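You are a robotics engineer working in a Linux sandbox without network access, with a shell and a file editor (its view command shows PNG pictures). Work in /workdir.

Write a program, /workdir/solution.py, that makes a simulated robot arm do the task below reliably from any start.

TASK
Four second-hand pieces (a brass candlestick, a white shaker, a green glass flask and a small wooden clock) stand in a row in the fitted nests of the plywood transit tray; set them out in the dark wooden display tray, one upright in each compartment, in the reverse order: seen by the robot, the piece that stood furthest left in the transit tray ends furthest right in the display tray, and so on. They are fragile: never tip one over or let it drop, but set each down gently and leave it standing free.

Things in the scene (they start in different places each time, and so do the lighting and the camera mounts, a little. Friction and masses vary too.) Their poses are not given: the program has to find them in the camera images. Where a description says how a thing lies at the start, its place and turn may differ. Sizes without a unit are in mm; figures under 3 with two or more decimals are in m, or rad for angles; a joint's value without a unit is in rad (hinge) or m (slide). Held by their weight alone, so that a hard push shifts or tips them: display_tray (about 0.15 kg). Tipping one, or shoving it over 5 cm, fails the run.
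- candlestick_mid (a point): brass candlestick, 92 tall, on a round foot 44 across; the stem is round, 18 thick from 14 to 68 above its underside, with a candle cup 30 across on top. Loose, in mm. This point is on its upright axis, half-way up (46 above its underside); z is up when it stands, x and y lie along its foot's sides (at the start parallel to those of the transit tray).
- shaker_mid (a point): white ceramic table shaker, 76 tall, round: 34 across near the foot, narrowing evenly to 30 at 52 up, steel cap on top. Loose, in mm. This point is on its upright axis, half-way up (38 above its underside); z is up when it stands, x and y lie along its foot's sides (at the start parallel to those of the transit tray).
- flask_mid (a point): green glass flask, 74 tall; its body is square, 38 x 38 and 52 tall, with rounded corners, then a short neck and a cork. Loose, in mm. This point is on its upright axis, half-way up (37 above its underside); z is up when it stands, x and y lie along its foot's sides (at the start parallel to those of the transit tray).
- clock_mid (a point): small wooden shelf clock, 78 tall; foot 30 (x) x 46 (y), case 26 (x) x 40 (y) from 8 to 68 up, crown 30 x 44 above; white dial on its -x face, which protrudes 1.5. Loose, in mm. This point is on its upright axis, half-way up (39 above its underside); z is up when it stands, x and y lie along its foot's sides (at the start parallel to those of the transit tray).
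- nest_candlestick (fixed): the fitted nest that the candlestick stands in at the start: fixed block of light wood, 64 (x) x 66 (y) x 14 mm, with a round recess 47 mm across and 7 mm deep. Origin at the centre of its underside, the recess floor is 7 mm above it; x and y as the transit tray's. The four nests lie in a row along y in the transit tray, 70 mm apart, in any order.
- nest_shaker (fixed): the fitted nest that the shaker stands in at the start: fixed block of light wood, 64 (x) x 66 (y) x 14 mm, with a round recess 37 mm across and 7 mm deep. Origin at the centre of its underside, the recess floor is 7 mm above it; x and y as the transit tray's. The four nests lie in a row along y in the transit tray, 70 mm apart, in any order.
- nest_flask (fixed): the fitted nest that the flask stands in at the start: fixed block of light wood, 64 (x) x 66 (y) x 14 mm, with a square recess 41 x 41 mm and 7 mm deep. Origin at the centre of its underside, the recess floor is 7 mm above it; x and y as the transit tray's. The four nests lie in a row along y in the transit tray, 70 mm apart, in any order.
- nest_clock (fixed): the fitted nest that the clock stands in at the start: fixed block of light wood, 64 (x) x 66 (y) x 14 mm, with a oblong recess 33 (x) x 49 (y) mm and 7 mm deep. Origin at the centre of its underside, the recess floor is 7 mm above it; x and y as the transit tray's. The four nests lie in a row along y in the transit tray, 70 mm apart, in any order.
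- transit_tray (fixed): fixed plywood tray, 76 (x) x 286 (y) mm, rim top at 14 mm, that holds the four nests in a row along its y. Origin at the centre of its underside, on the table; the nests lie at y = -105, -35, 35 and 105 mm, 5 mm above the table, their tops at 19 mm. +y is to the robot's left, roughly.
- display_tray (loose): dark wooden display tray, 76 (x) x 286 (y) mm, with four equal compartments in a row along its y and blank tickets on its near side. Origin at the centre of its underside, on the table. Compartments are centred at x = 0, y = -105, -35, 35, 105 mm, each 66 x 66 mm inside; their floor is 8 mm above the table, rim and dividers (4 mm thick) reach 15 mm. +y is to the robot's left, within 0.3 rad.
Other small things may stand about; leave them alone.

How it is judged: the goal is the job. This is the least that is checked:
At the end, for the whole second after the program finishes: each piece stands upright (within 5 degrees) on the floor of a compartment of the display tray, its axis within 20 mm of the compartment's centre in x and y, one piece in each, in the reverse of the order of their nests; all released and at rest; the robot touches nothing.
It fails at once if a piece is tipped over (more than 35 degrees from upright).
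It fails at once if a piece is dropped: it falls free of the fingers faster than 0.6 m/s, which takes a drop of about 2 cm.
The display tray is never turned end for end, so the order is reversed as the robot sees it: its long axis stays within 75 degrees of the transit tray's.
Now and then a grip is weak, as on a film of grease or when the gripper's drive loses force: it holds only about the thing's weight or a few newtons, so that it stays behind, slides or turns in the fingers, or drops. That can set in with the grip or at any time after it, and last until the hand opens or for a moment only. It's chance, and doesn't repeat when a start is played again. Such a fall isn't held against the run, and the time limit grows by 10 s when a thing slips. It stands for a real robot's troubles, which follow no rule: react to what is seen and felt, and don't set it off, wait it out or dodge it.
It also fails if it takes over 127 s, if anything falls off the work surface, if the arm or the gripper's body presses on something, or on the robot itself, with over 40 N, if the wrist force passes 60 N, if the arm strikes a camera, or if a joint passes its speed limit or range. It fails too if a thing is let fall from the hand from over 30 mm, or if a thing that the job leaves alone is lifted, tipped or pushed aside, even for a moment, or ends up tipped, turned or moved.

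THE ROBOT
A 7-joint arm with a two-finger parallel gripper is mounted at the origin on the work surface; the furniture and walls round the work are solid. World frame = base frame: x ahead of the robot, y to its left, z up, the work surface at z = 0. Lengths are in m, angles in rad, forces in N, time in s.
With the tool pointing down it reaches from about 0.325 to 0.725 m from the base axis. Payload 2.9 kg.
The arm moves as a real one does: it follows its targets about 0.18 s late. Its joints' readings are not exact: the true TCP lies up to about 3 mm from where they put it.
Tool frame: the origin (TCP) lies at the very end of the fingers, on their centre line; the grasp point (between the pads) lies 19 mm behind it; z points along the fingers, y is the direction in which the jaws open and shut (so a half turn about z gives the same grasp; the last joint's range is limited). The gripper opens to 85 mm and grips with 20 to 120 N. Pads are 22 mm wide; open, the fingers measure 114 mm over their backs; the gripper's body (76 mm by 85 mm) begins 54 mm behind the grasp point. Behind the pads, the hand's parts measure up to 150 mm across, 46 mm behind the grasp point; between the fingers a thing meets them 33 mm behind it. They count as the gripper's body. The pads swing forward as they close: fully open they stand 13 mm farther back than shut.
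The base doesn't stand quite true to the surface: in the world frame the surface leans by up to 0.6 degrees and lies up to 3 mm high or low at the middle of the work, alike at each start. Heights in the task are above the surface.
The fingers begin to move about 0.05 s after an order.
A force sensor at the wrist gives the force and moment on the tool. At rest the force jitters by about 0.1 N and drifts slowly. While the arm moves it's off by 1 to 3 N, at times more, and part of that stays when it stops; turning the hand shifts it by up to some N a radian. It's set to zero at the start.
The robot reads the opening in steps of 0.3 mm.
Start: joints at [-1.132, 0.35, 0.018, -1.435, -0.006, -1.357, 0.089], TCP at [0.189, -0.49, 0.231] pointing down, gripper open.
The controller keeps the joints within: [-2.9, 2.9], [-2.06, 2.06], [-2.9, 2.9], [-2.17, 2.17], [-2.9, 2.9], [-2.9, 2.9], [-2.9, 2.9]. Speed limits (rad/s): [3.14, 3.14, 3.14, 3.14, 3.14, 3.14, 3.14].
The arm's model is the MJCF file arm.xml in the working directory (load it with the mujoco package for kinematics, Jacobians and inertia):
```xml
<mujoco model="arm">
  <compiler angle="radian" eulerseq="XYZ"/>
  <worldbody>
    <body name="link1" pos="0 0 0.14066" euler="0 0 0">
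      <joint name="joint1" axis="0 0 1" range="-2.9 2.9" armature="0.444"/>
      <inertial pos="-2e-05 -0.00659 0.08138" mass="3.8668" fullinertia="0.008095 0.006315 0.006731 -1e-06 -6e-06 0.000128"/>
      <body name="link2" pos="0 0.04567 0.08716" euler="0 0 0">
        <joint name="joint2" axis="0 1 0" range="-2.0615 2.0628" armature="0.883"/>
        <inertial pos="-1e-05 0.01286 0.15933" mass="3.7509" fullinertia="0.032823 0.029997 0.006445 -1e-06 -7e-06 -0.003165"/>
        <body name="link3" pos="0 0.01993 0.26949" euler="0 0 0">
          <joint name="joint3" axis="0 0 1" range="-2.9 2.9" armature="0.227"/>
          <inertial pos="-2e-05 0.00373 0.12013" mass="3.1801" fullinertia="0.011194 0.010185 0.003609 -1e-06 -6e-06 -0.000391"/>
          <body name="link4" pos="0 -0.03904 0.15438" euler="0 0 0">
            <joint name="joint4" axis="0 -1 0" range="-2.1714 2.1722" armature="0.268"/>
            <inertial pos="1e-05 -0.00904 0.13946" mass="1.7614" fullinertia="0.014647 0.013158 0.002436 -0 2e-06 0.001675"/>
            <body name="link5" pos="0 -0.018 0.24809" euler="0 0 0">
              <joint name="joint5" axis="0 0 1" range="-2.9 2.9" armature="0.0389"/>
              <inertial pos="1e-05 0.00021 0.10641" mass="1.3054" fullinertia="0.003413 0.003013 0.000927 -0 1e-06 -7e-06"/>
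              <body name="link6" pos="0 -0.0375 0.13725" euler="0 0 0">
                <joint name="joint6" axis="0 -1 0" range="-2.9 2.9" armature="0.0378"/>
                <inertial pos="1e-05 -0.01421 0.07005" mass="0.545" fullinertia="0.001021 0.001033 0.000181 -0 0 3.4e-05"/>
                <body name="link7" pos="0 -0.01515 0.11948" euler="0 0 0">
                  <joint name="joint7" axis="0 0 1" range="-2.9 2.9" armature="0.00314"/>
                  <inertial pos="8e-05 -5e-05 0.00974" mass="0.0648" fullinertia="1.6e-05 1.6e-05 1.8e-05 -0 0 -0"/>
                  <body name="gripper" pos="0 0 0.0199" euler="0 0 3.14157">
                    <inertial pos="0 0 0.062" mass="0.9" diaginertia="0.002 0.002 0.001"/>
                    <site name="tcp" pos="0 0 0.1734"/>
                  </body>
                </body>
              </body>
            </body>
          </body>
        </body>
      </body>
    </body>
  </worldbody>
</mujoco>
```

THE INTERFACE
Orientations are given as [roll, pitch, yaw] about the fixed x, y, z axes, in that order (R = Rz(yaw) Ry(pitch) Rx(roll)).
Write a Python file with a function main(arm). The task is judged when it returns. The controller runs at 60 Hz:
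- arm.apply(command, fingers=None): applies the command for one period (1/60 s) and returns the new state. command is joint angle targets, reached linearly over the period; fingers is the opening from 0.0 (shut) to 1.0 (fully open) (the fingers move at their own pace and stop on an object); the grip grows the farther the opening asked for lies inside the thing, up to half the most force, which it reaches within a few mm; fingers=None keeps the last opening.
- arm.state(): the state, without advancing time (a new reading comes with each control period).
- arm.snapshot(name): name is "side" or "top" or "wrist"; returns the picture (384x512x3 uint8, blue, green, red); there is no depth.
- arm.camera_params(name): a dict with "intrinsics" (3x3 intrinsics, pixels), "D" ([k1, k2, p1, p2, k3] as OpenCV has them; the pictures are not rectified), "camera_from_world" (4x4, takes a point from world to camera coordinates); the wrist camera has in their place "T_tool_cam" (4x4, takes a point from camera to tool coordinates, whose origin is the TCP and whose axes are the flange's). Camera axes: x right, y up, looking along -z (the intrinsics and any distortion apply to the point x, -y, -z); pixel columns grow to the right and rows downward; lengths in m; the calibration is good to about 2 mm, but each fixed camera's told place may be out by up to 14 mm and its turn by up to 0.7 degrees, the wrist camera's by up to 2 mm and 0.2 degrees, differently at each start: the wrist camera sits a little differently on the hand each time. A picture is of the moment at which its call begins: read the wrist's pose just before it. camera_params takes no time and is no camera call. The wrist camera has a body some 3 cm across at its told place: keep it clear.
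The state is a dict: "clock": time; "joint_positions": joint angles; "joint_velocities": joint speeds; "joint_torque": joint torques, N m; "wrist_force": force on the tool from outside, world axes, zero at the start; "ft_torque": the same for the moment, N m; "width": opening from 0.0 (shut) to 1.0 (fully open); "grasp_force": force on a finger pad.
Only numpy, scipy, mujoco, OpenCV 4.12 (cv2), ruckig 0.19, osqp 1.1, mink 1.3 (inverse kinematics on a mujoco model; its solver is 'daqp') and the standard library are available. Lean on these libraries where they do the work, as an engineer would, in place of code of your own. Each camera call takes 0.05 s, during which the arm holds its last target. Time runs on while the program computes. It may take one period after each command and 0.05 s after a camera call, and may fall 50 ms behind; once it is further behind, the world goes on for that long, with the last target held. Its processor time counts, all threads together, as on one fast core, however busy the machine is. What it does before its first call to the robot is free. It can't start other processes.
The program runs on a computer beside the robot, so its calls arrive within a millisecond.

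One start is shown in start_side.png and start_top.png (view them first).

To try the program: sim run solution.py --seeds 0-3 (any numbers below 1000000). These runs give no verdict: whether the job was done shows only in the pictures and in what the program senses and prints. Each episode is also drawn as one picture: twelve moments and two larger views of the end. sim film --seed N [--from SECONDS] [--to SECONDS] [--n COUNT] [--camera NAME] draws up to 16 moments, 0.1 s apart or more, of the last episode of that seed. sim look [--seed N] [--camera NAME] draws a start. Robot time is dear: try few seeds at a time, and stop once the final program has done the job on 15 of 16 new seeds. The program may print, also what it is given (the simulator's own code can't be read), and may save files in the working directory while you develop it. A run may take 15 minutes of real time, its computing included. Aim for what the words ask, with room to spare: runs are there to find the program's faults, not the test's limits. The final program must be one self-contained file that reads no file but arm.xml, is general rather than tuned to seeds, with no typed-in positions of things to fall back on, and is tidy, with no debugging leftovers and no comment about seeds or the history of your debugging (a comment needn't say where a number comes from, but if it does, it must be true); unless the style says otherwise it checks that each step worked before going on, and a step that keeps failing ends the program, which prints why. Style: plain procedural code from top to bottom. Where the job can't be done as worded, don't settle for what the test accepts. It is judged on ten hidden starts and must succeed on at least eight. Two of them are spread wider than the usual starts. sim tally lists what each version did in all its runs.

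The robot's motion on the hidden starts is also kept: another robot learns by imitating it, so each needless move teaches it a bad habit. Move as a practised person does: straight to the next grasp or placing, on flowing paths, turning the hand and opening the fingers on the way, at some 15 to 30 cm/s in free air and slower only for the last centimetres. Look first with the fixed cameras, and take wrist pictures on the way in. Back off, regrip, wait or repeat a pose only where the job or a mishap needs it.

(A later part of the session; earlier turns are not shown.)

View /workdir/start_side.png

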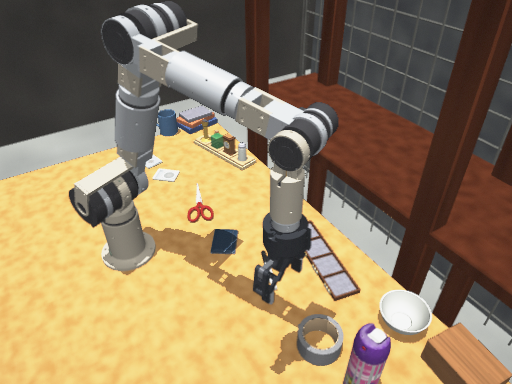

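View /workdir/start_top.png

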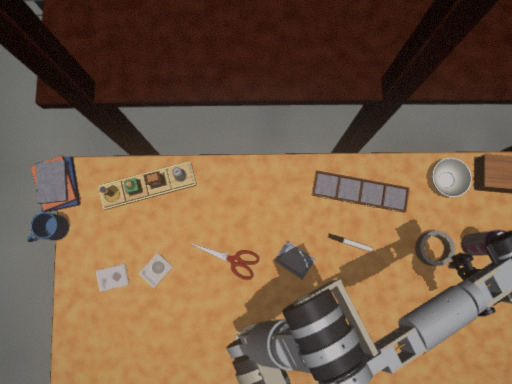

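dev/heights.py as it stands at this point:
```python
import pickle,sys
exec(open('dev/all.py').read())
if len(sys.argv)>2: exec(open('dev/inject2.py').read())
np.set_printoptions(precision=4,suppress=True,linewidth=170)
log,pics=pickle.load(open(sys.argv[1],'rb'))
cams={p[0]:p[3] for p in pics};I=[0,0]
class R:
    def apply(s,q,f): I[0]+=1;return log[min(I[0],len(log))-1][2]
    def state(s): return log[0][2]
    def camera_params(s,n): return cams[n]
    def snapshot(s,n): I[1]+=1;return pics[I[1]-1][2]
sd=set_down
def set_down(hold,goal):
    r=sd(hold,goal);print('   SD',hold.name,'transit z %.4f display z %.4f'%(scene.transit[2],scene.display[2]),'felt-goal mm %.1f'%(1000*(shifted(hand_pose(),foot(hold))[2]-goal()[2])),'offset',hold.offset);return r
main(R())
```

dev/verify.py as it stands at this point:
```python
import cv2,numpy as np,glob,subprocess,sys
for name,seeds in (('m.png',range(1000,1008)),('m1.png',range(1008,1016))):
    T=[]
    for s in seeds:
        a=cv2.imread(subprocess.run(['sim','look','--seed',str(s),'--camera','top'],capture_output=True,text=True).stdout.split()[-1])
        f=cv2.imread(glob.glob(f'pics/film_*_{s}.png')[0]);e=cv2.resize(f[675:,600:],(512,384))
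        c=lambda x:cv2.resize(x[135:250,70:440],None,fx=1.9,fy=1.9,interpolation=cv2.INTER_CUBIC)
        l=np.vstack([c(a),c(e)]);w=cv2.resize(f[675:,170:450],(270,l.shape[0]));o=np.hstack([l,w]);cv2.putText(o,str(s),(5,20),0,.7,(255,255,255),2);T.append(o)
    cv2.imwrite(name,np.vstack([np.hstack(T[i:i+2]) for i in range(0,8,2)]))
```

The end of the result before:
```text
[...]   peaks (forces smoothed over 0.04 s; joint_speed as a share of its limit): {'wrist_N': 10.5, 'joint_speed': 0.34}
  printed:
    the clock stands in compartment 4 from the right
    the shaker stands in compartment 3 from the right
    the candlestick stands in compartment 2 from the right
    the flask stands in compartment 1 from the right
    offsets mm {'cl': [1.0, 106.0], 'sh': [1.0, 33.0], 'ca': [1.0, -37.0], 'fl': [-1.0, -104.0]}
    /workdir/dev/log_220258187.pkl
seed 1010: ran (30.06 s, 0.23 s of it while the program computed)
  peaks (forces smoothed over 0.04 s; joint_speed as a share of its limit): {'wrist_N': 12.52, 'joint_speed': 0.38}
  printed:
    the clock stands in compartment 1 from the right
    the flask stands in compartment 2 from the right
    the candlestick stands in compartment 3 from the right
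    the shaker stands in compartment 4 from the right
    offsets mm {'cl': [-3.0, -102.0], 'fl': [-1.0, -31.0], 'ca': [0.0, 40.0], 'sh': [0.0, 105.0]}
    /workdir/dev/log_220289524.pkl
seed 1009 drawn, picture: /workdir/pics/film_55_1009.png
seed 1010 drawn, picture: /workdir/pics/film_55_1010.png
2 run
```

```bash
cd /workdir; python dev/heights.py dev/log_220289524.pkl | grep SD; cp dev/all.py solution.py; sim run solution.py --seeds 2000-2007
```

```text
   SD clock transit z -0.0050 display z -0.0050 felt-goal mm -0.1 offset [-0.0004  0.0028 -0.0434]
   SD flask transit z -0.0054 display z -0.0054 felt-goal mm -0.1 offset [-0.0006  0.0025 -0.0287]
   SD candlestick transit z -0.0049 display z -0.0049 felt-goal mm 1.2 offset [-0.0005  0.0011 -0.0629]
   SD shaker transit z -0.0054 display z -0.0054 felt-goal mm -0.0 offset [-0.0008  0.0025 -0.0386]
seed 2000: ran (35.36 s, 0.19 s of it while the program computed)
  peaks (forces smoothed over 0.04 s; joint_speed as a share of its limit): {'wrist_N': 9.15, 'joint_speed': 0.38}
  printed:
    the shaker stands in compartment 1 from the right
    the candlestick slipped: 0 mm down, 0 degrees, opening 28 mm, pad force 9 N
    the candlestick stands in compartment 2 from the right
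    the clock stands in compartment 3 from the right
    the flask stands in compartment 4 from the right
seed 2001: ran (30.19 s, 0.19 s of it while the program computed)
  peaks (forces smoothed over 0.04 s; joint_speed as a share of its limit): {'wrist_N': 12.23, 'joint_speed': 0.39}
  printed:
    the clock stands in compartment 1 from the right
    the shaker stands in compartment 2 from the right
    the flask stands in compartment 3 from the right
    the candlestick stands in compartment 4 from the right
seed 2002: ran (33.39 s, 0.23 s of it while the program computed)
  peaks (forces smoothed over 0.04 s; joint_speed as a share of its limit): {'wrist_N': 8.33, 'joint_speed': 0.39}
  printed:
    the shaker stands in compartment 1 from the right
    the clock stands in compartment 2 from the right
    the flask stands in compartment 3 from the right
    the candlestick stands in compartment 4 from the right
seed 2003: ran (33.85 s, 0.22 s of it while the program computed)
  peaks (forces smoothed over 0.04 s; joint_speed as a share of its limit): {'wrist_N': 9.9, 'joint_speed': 0.38}
  printed:
    the candlestick stands in compartment 1 from the right
    the clock stands in compartment 2 from the right
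    the shaker stands in compartment 3 from the right
    the flask stands in compartment 4 from the right
seed 2004: ran (37.02 s, 0.17 s of it while the program computed)
  peaks (forces smoothed over 0.04 s; joint_speed as a share of its limit): {'wrist_N': 8.62, 'joint_speed': 0.38}
  printed:
    the candlestick stands in compartment 1 from the right
    the shaker stands in compartment 2 from the right
    the clock stands in compartment 3 from the right
    the flask stands in compartment 4 from the right
seed 2005: ran (31.84 s, 0.16 s of it while the program computed)
  peaks (forces smoothed over 0.04 s; joint_speed as a share of its limit): {'wrist_N': 7.75, 'joint_speed': 0.34}
  printed:
    the shaker stands in compartment 4 from the right
    the clock slipped: 0 mm down, 0 degrees, opening 28 mm, pad force 59 N
    the clock slipped: 4 mm down, -3 degrees, opening 28 mm, pad force 59 N
    the clock stands in compartment 3 from the right
    the candlestick stands in compartment 2 from the right
    the flask stands in compartment 1 from the right
seed 2006: ran (35.03 s, 0.22 s of it while the program computed)
  peaks (forces smoothed over 0.04 s; joint_speed as a share of its limit): {'wrist_N': 10.08, 'joint_speed': 0.32}
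  printed:
    the flask stands in compartment 4 from the right
    the candlestick slipped: 0 mm down, 0 degrees, opening 29 mm, pad force 6 N
    the candlestick stands in compartment 3 from the right
    the shaker stands in compartment 2 from the right
    the clock stands in compartment 1 from the right
seed 2007: ran (35.27 s, 0.22 s of it while the program computed)
  peaks (forces smoothed over 0.04 s; joint_speed as a share of its limit): {'wrist_N': 8.78, 'joint_speed': 0.38}
  printed:
    the flask stands in compartment 1 from the right
    the shaker stands in compartment 2 from the right
    the candlestick stands in compartment 3 from the right
    the clock slipped: 0 mm down, 0 degrees, opening 30 mm, pad force 18 N
    the clock stands in compartment 4 from the right
seed 2000 drawn, picture: /workdir/pics/film_63_2000.png
seed 2001 drawn, picture: /workdir/pics/film_63_2001.png
seed 2002 drawn, picture: /workdir/pics/film_63_2002.png
seed 2003 drawn, picture: /workdir/pics/film_63_2003.png
seed 2004 drawn, picture: /workdir/pics/film_63_2004.png
seed 2005 drawn, picture: /workdir/pics/film_63_2005.png
seed 2006 drawn, picture: /workdir/pics/film_63_2006.png
seed 2007 drawn, picture: /workdir/pics/film_63_2007.png
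8 run
```

```bash
cd /workdir; sim run solution.py --seeds 2008-2015; sed -i 's/range(1000,1008)/range(2000,2008)/; s/range(1008,1016)/range(2008,2016)/' dev/verify.py; python dev/verify.py; sim tally | tail -30
```

```text
seed 2008: ran (38.43 s, 0.16 s of it while the program computed)
  peaks (forces smoothed over 0.04 s; joint_speed as a share of its limit): {'wrist_N': 8.77, 'joint_speed': 0.38}
  printed:
    the flask stands in compartment 1 from the right
    the clock stands in compartment 2 from the right
    the shaker stands in compartment 3 from the right
    the candlestick stands in compartment 4 from the right
seed 2009: ran (29.92 s, 0.21 s of it while the program computed)
  peaks (forces smoothed over 0.04 s; joint_speed as a share of its limit): {'wrist_N': 8.66, 'joint_speed': 0.34}
  printed:
    the flask stands in compartment 4 from the right
    the shaker stands in compartment 3 from the right
    the clock stands in compartment 2 from the right
    the candlestick stands in compartment 1 from the right
seed 2010: ran (33.37 s, 0.17 s of it while the program computed)
  peaks (forces smoothed over 0.04 s; joint_speed as a share of its limit): {'wrist_N': 9.97, 'joint_speed': 0.33}
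  printed:
    the candlestick stands in compartment 4 from the right
    the clock stands in compartment 3 from the right
    the shaker stands in compartment 2 from the right
    the flask slipped: 0 mm down, 0 degrees, opening 38 mm, pad force 4 N
    the flask stands in compartment 1 from the right
seed 2011: ran (32.3 s, 0.2 s of it while the program computed)
  peaks (forces smoothed over 0.04 s; joint_speed as a share of its limit): {'wrist_N': 7.56, 'joint_speed': 0.38}
  printed:
    the shaker stands in compartment 1 from the right
    the flask stands in compartment 2 from the right
    the candlestick stands in compartment 3 from the right
    the clock stands in compartment 4 from the right
seed 2012: ran (27.65 s, 0.17 s of it while the program computed)
  peaks (forces smoothed over 0.04 s; joint_speed as a share of its limit): {'wrist_N': 12.7, 'joint_speed': 0.34}
  printed:
    the clock stands in compartment 4 from the right
    the candlestick stands in compartment 3 from the right
    the flask stands in compartment 2 from the right
    the shaker stands in compartment 1 from the right
seed 2013: ran (32.96 s, 0.21 s of it while the program computed)
  peaks (forces smoothed over 0.04 s; joint_speed as a share of its limit): {'wrist_N': 9.1, 'joint_speed': 0.38}
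  printed:
    the clock stands in compartment 1 from the right
    the shaker stands in compartment 2 from the right
    the candlestick stands in compartment 3 from the right
    the flask slipped: 0 mm down, 0 degrees, opening 37 mm, pad force 67 N
    the flask slipped: 4 mm down, -3 degrees, opening 37 mm, pad force 68 N
    the flask stands in compartment 4 from the right
seed 2014: ran (28.64 s, 0.19 s of it while the program computed)
  peaks (forces smoothed over 0.04 s; joint_speed as a share of its limit): {'wrist_N': 10.19, 'joint_speed': 0.34}
  printed:
    the flask stands in compartment 4 from the right
    the shaker stands in compartment 3 from the right
    the candlestick stands in compartment 2 from the right
    the clock stands in compartment 1 from the right
seed 2015: ran (29.27 s, 0.23 s of it while the program computed)
  peaks (forces smoothed over 0.04 s; joint_speed as a share of its limit): {'wrist_N': 10.0, 'joint_speed': 0.38}
  printed:
    the candlestick stands in compartment 1 from the right
    the flask stands in compartment 2 from the right
    the clock stands in compartment 3 from the right
    the shaker stands in compartment 4 from the right
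seed 2008 drawn, picture: /workdir/pics/film_71_2008.png
seed 2009 drawn, picture: /workdir/pics/film_71_2009.png
seed 2010 drawn, picture: /workdir/pics/film_71_2010.png
seed 2011 drawn, picture: /workdir/pics/film_71_2011.png
seed 2012 drawn, picture: /workdir/pics/film_71_2012.png
seed 2013 drawn, picture: /workdir/pics/film_71_2013.png
seed 2014 drawn, picture: /workdir/pics/film_71_2014.png
seed 2015 drawn, picture: /workdir/pics/film_71_2015.png
8 run
versions 1-3: 4 runs
version 4, dev/try.py: 5 runs, on seeds 110-113,117; peak wrist force 44 N, highest fall 2 mm, largest shift of a thing to be left alone 0 mm
version 5, dev/try.py: 4 runs, on seeds 107,110,117,124; peak wrist force 12 N, highest fall 0 mm, largest shift of a thing to be left alone 0 mm
version 6, dev/try.py: 6 runs, on seeds 106,114,117,124,132,139; peak wrist force 9 N, highest fall 0 mm, largest shift of a thing to be left alone 0 mm
version 7, dev/inj.py: 3 runs, on seeds 106,117,124; peak wrist force 6 N, highest fall 37 mm, largest shift of a thing to be left alone 0 mm
version 8, dev/inj.py: 3 runs, on seeds 106,117,124; peak wrist force 15 N, highest fall 32 mm, largest shift of a thing to be left alone 0 mm
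version 9, dev/try.py: 4 runs, on seeds 302,336,353,364; peak wrist force 12 N, highest fall 0 mm, largest shift of a thing to be left alone 0 mm
version 10, dev/try.py: 4 runs, on seeds 124,336,353,364; peak wrist force 11 N, highest fall 0 mm, largest shift of a thing to be left alone 0 mm
version 11, dev/try.py: 2 runs, on seeds 124,364; peak wrist force 11 N, highest fall 0 mm, largest shift of a thing to be left alone 0 mm
version 12, solution.py: 16 runs, on seeds 1000-1015; peak wrist force 12 N, highest fall 5 mm, largest shift of a thing to be left alone 0 mm
version 13, dev/inj.py: 2 runs, on seeds 1009-1010; peak wrist force 18 N, highest fall 0 mm, largest shift of a thing to be left alone 0 mm
version 14, dev/try.py: 2 runs, on seeds 1009-1010; peak wrist force 12 N, highest fall 0 mm, largest shift of a thing to be left alone 0 mm
version 15, solution.py as it stands: 16 runs, on seeds 2000-2015; peak wrist force 13 N, highest fall 0 mm, largest shift of a thing to be left alone 0 mm
```

View /workdir/m.png

View /workdir/m1.png

```bash
cd /workdir; cmp solution.py dev/all.py; awk 'length>120' solution.py; wc -l solution.py; grep -n -i "seed\|debug\|open(\|pickle" solution.py; python -m pyflakes solution.py 2>&1 | head
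```

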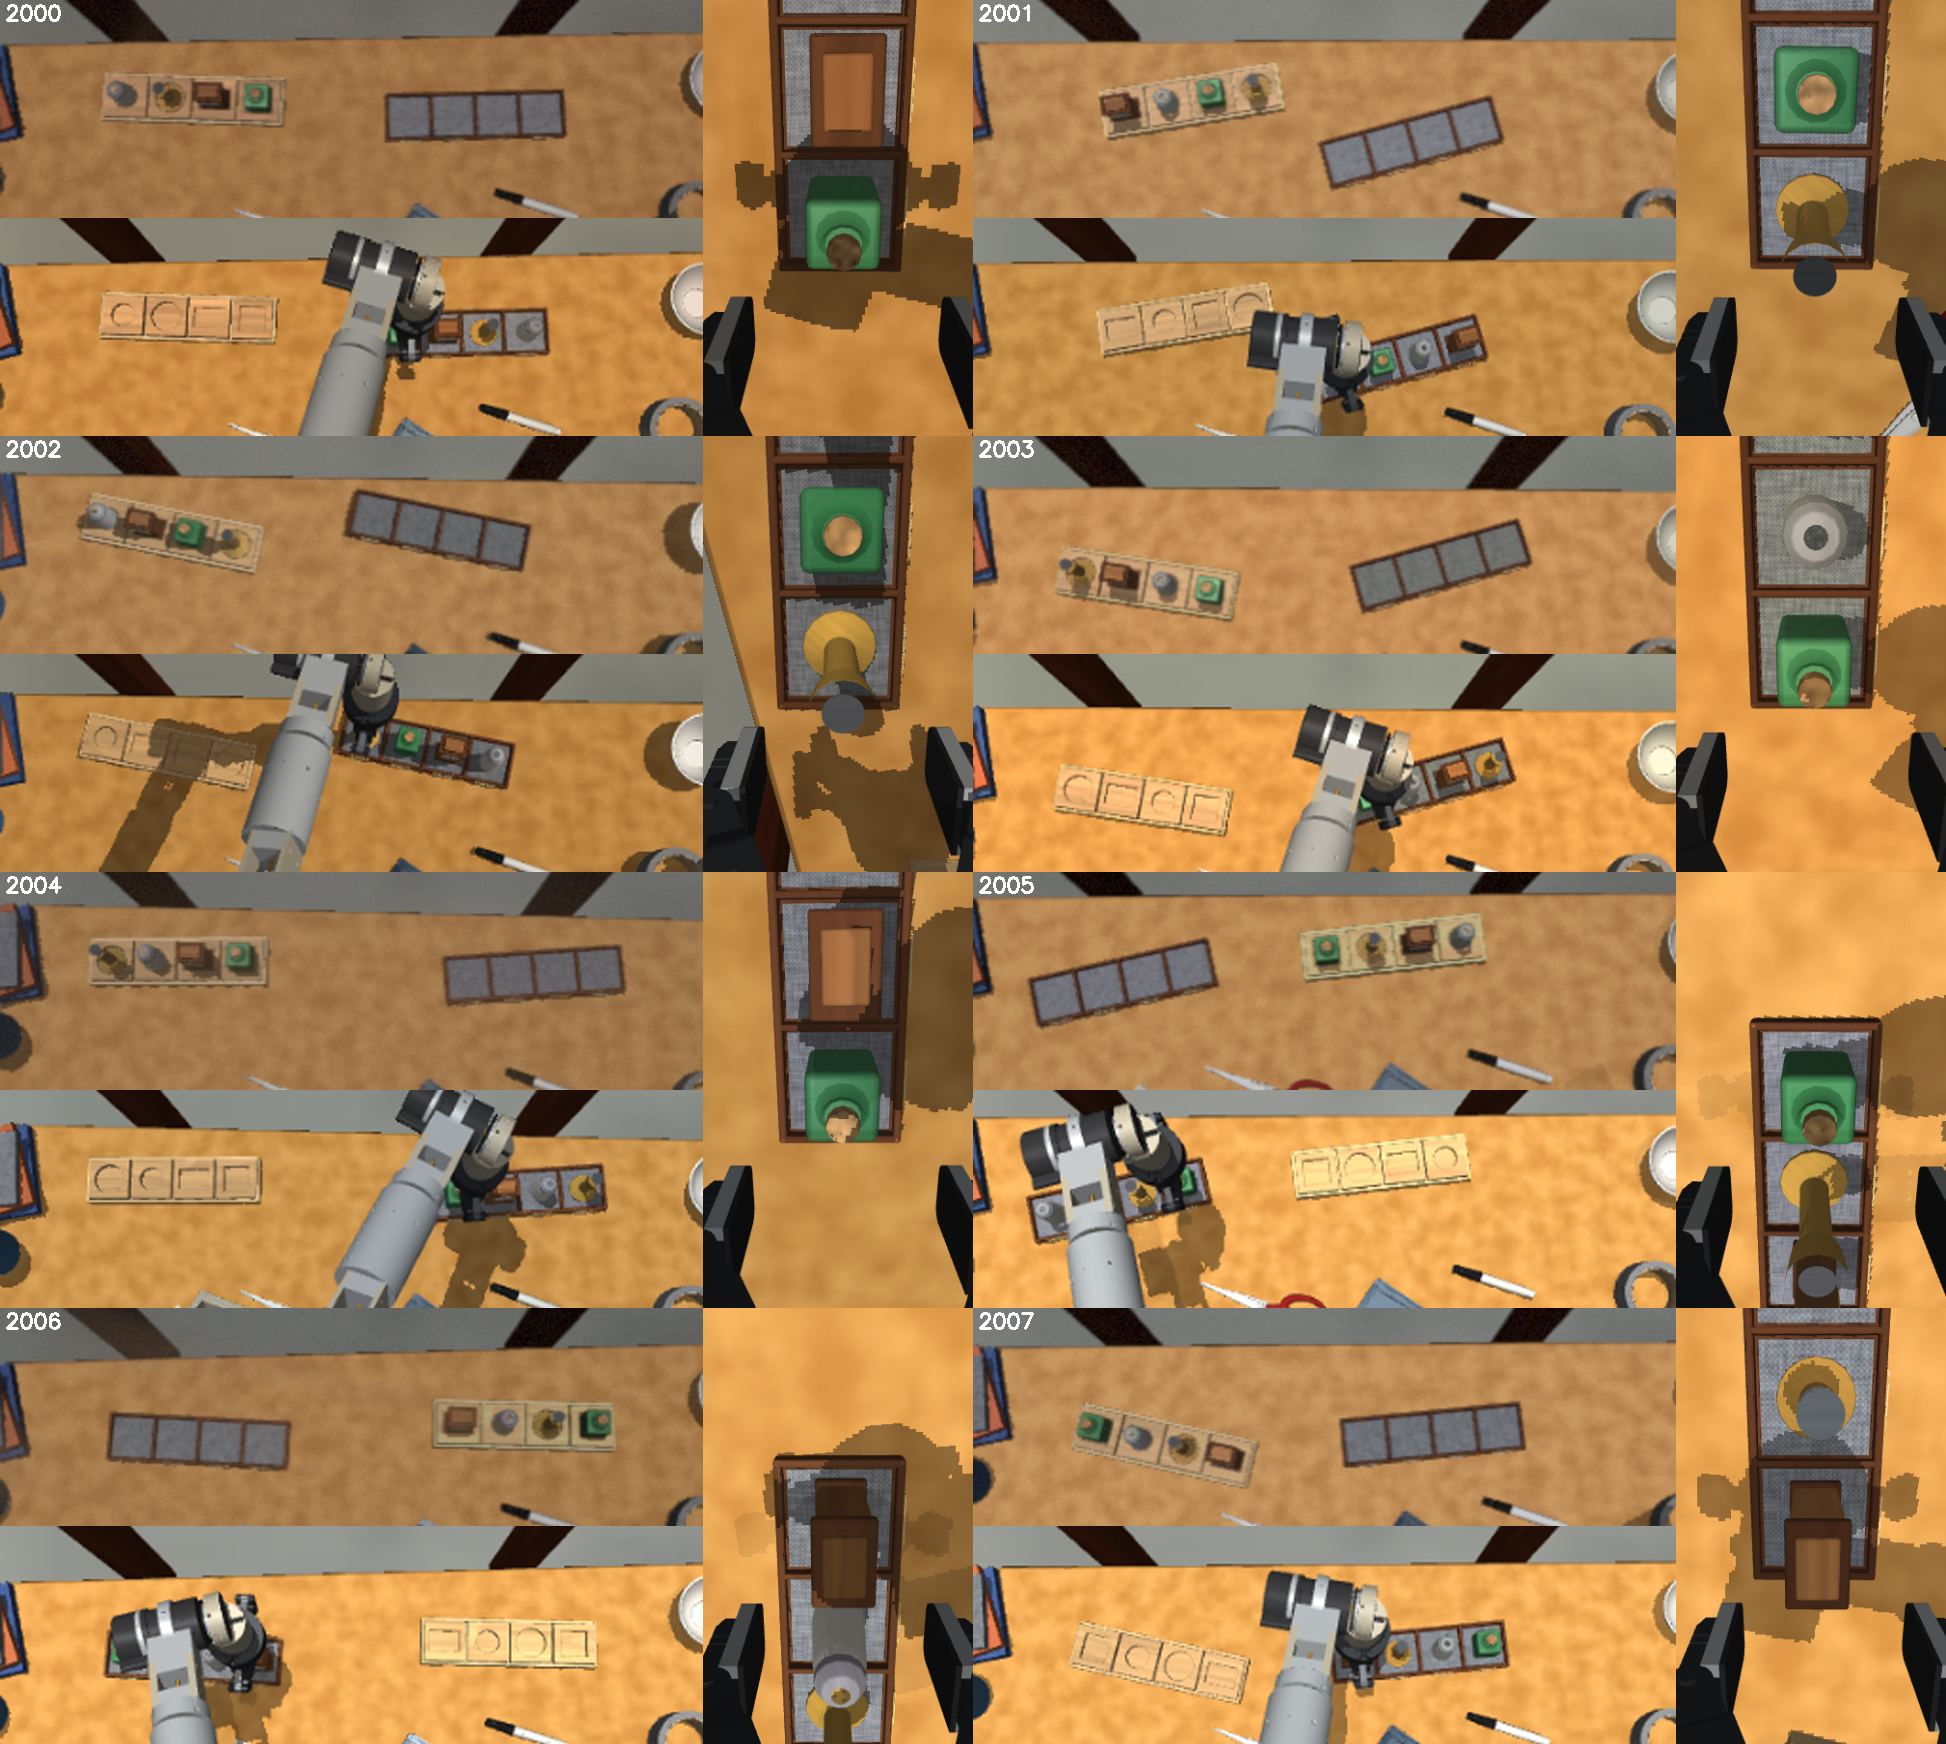

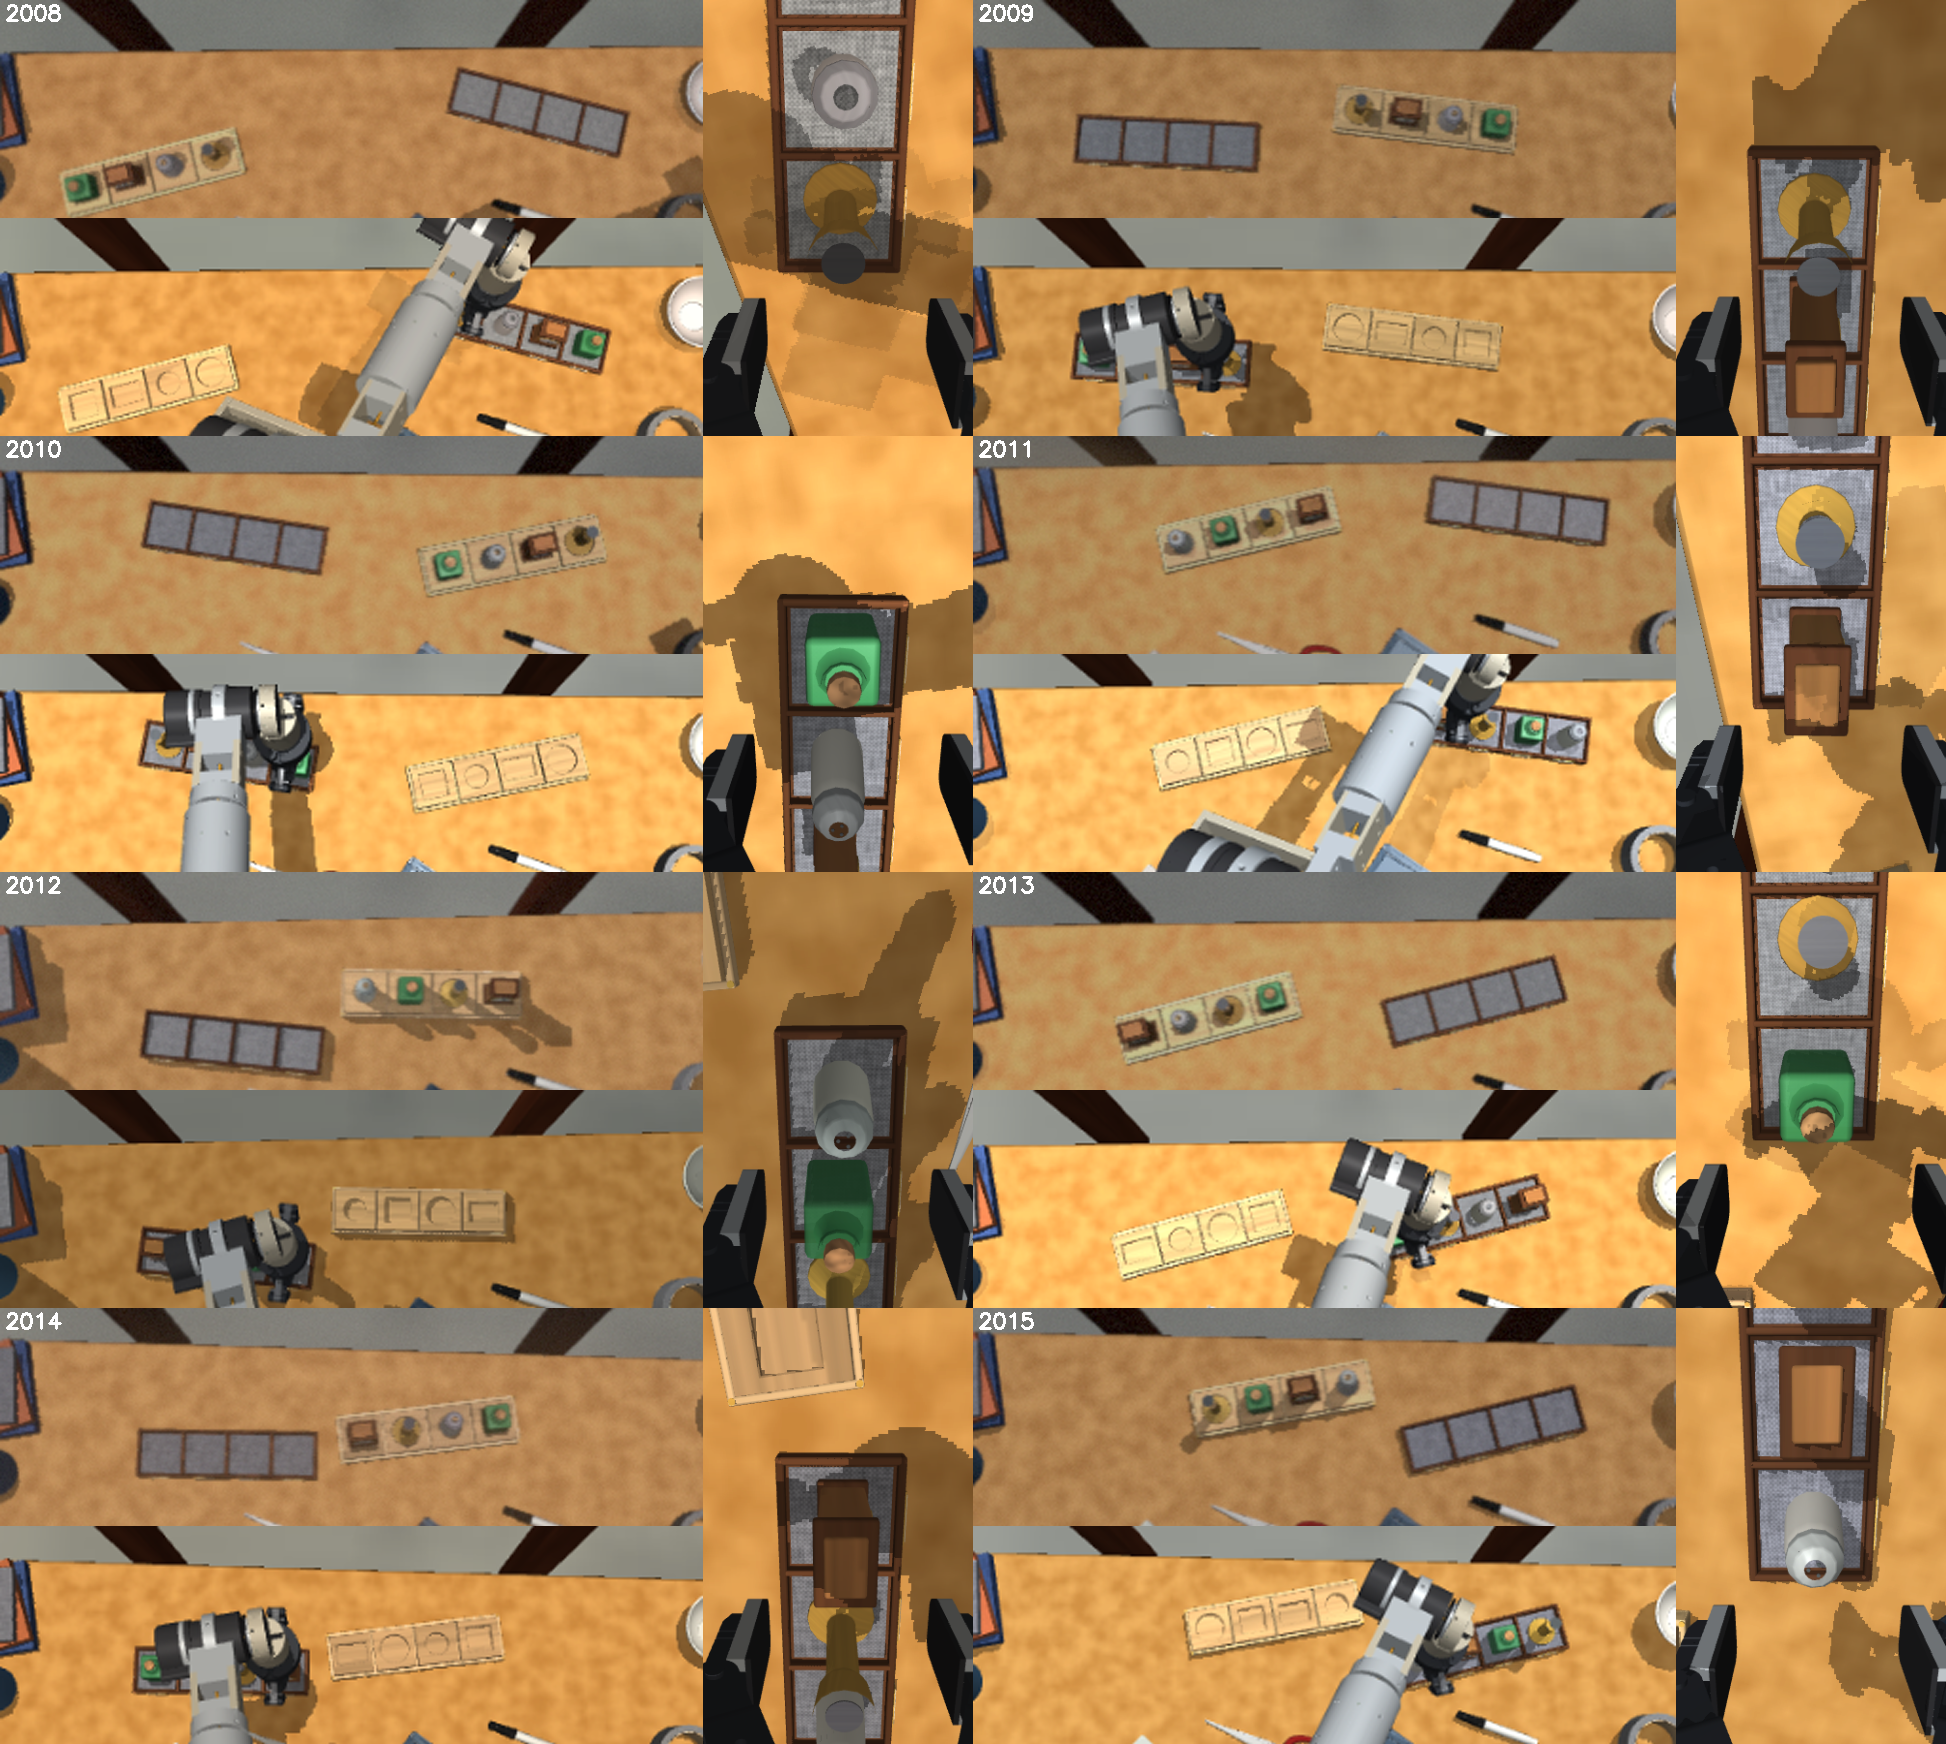

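```text
979 solution.py
```

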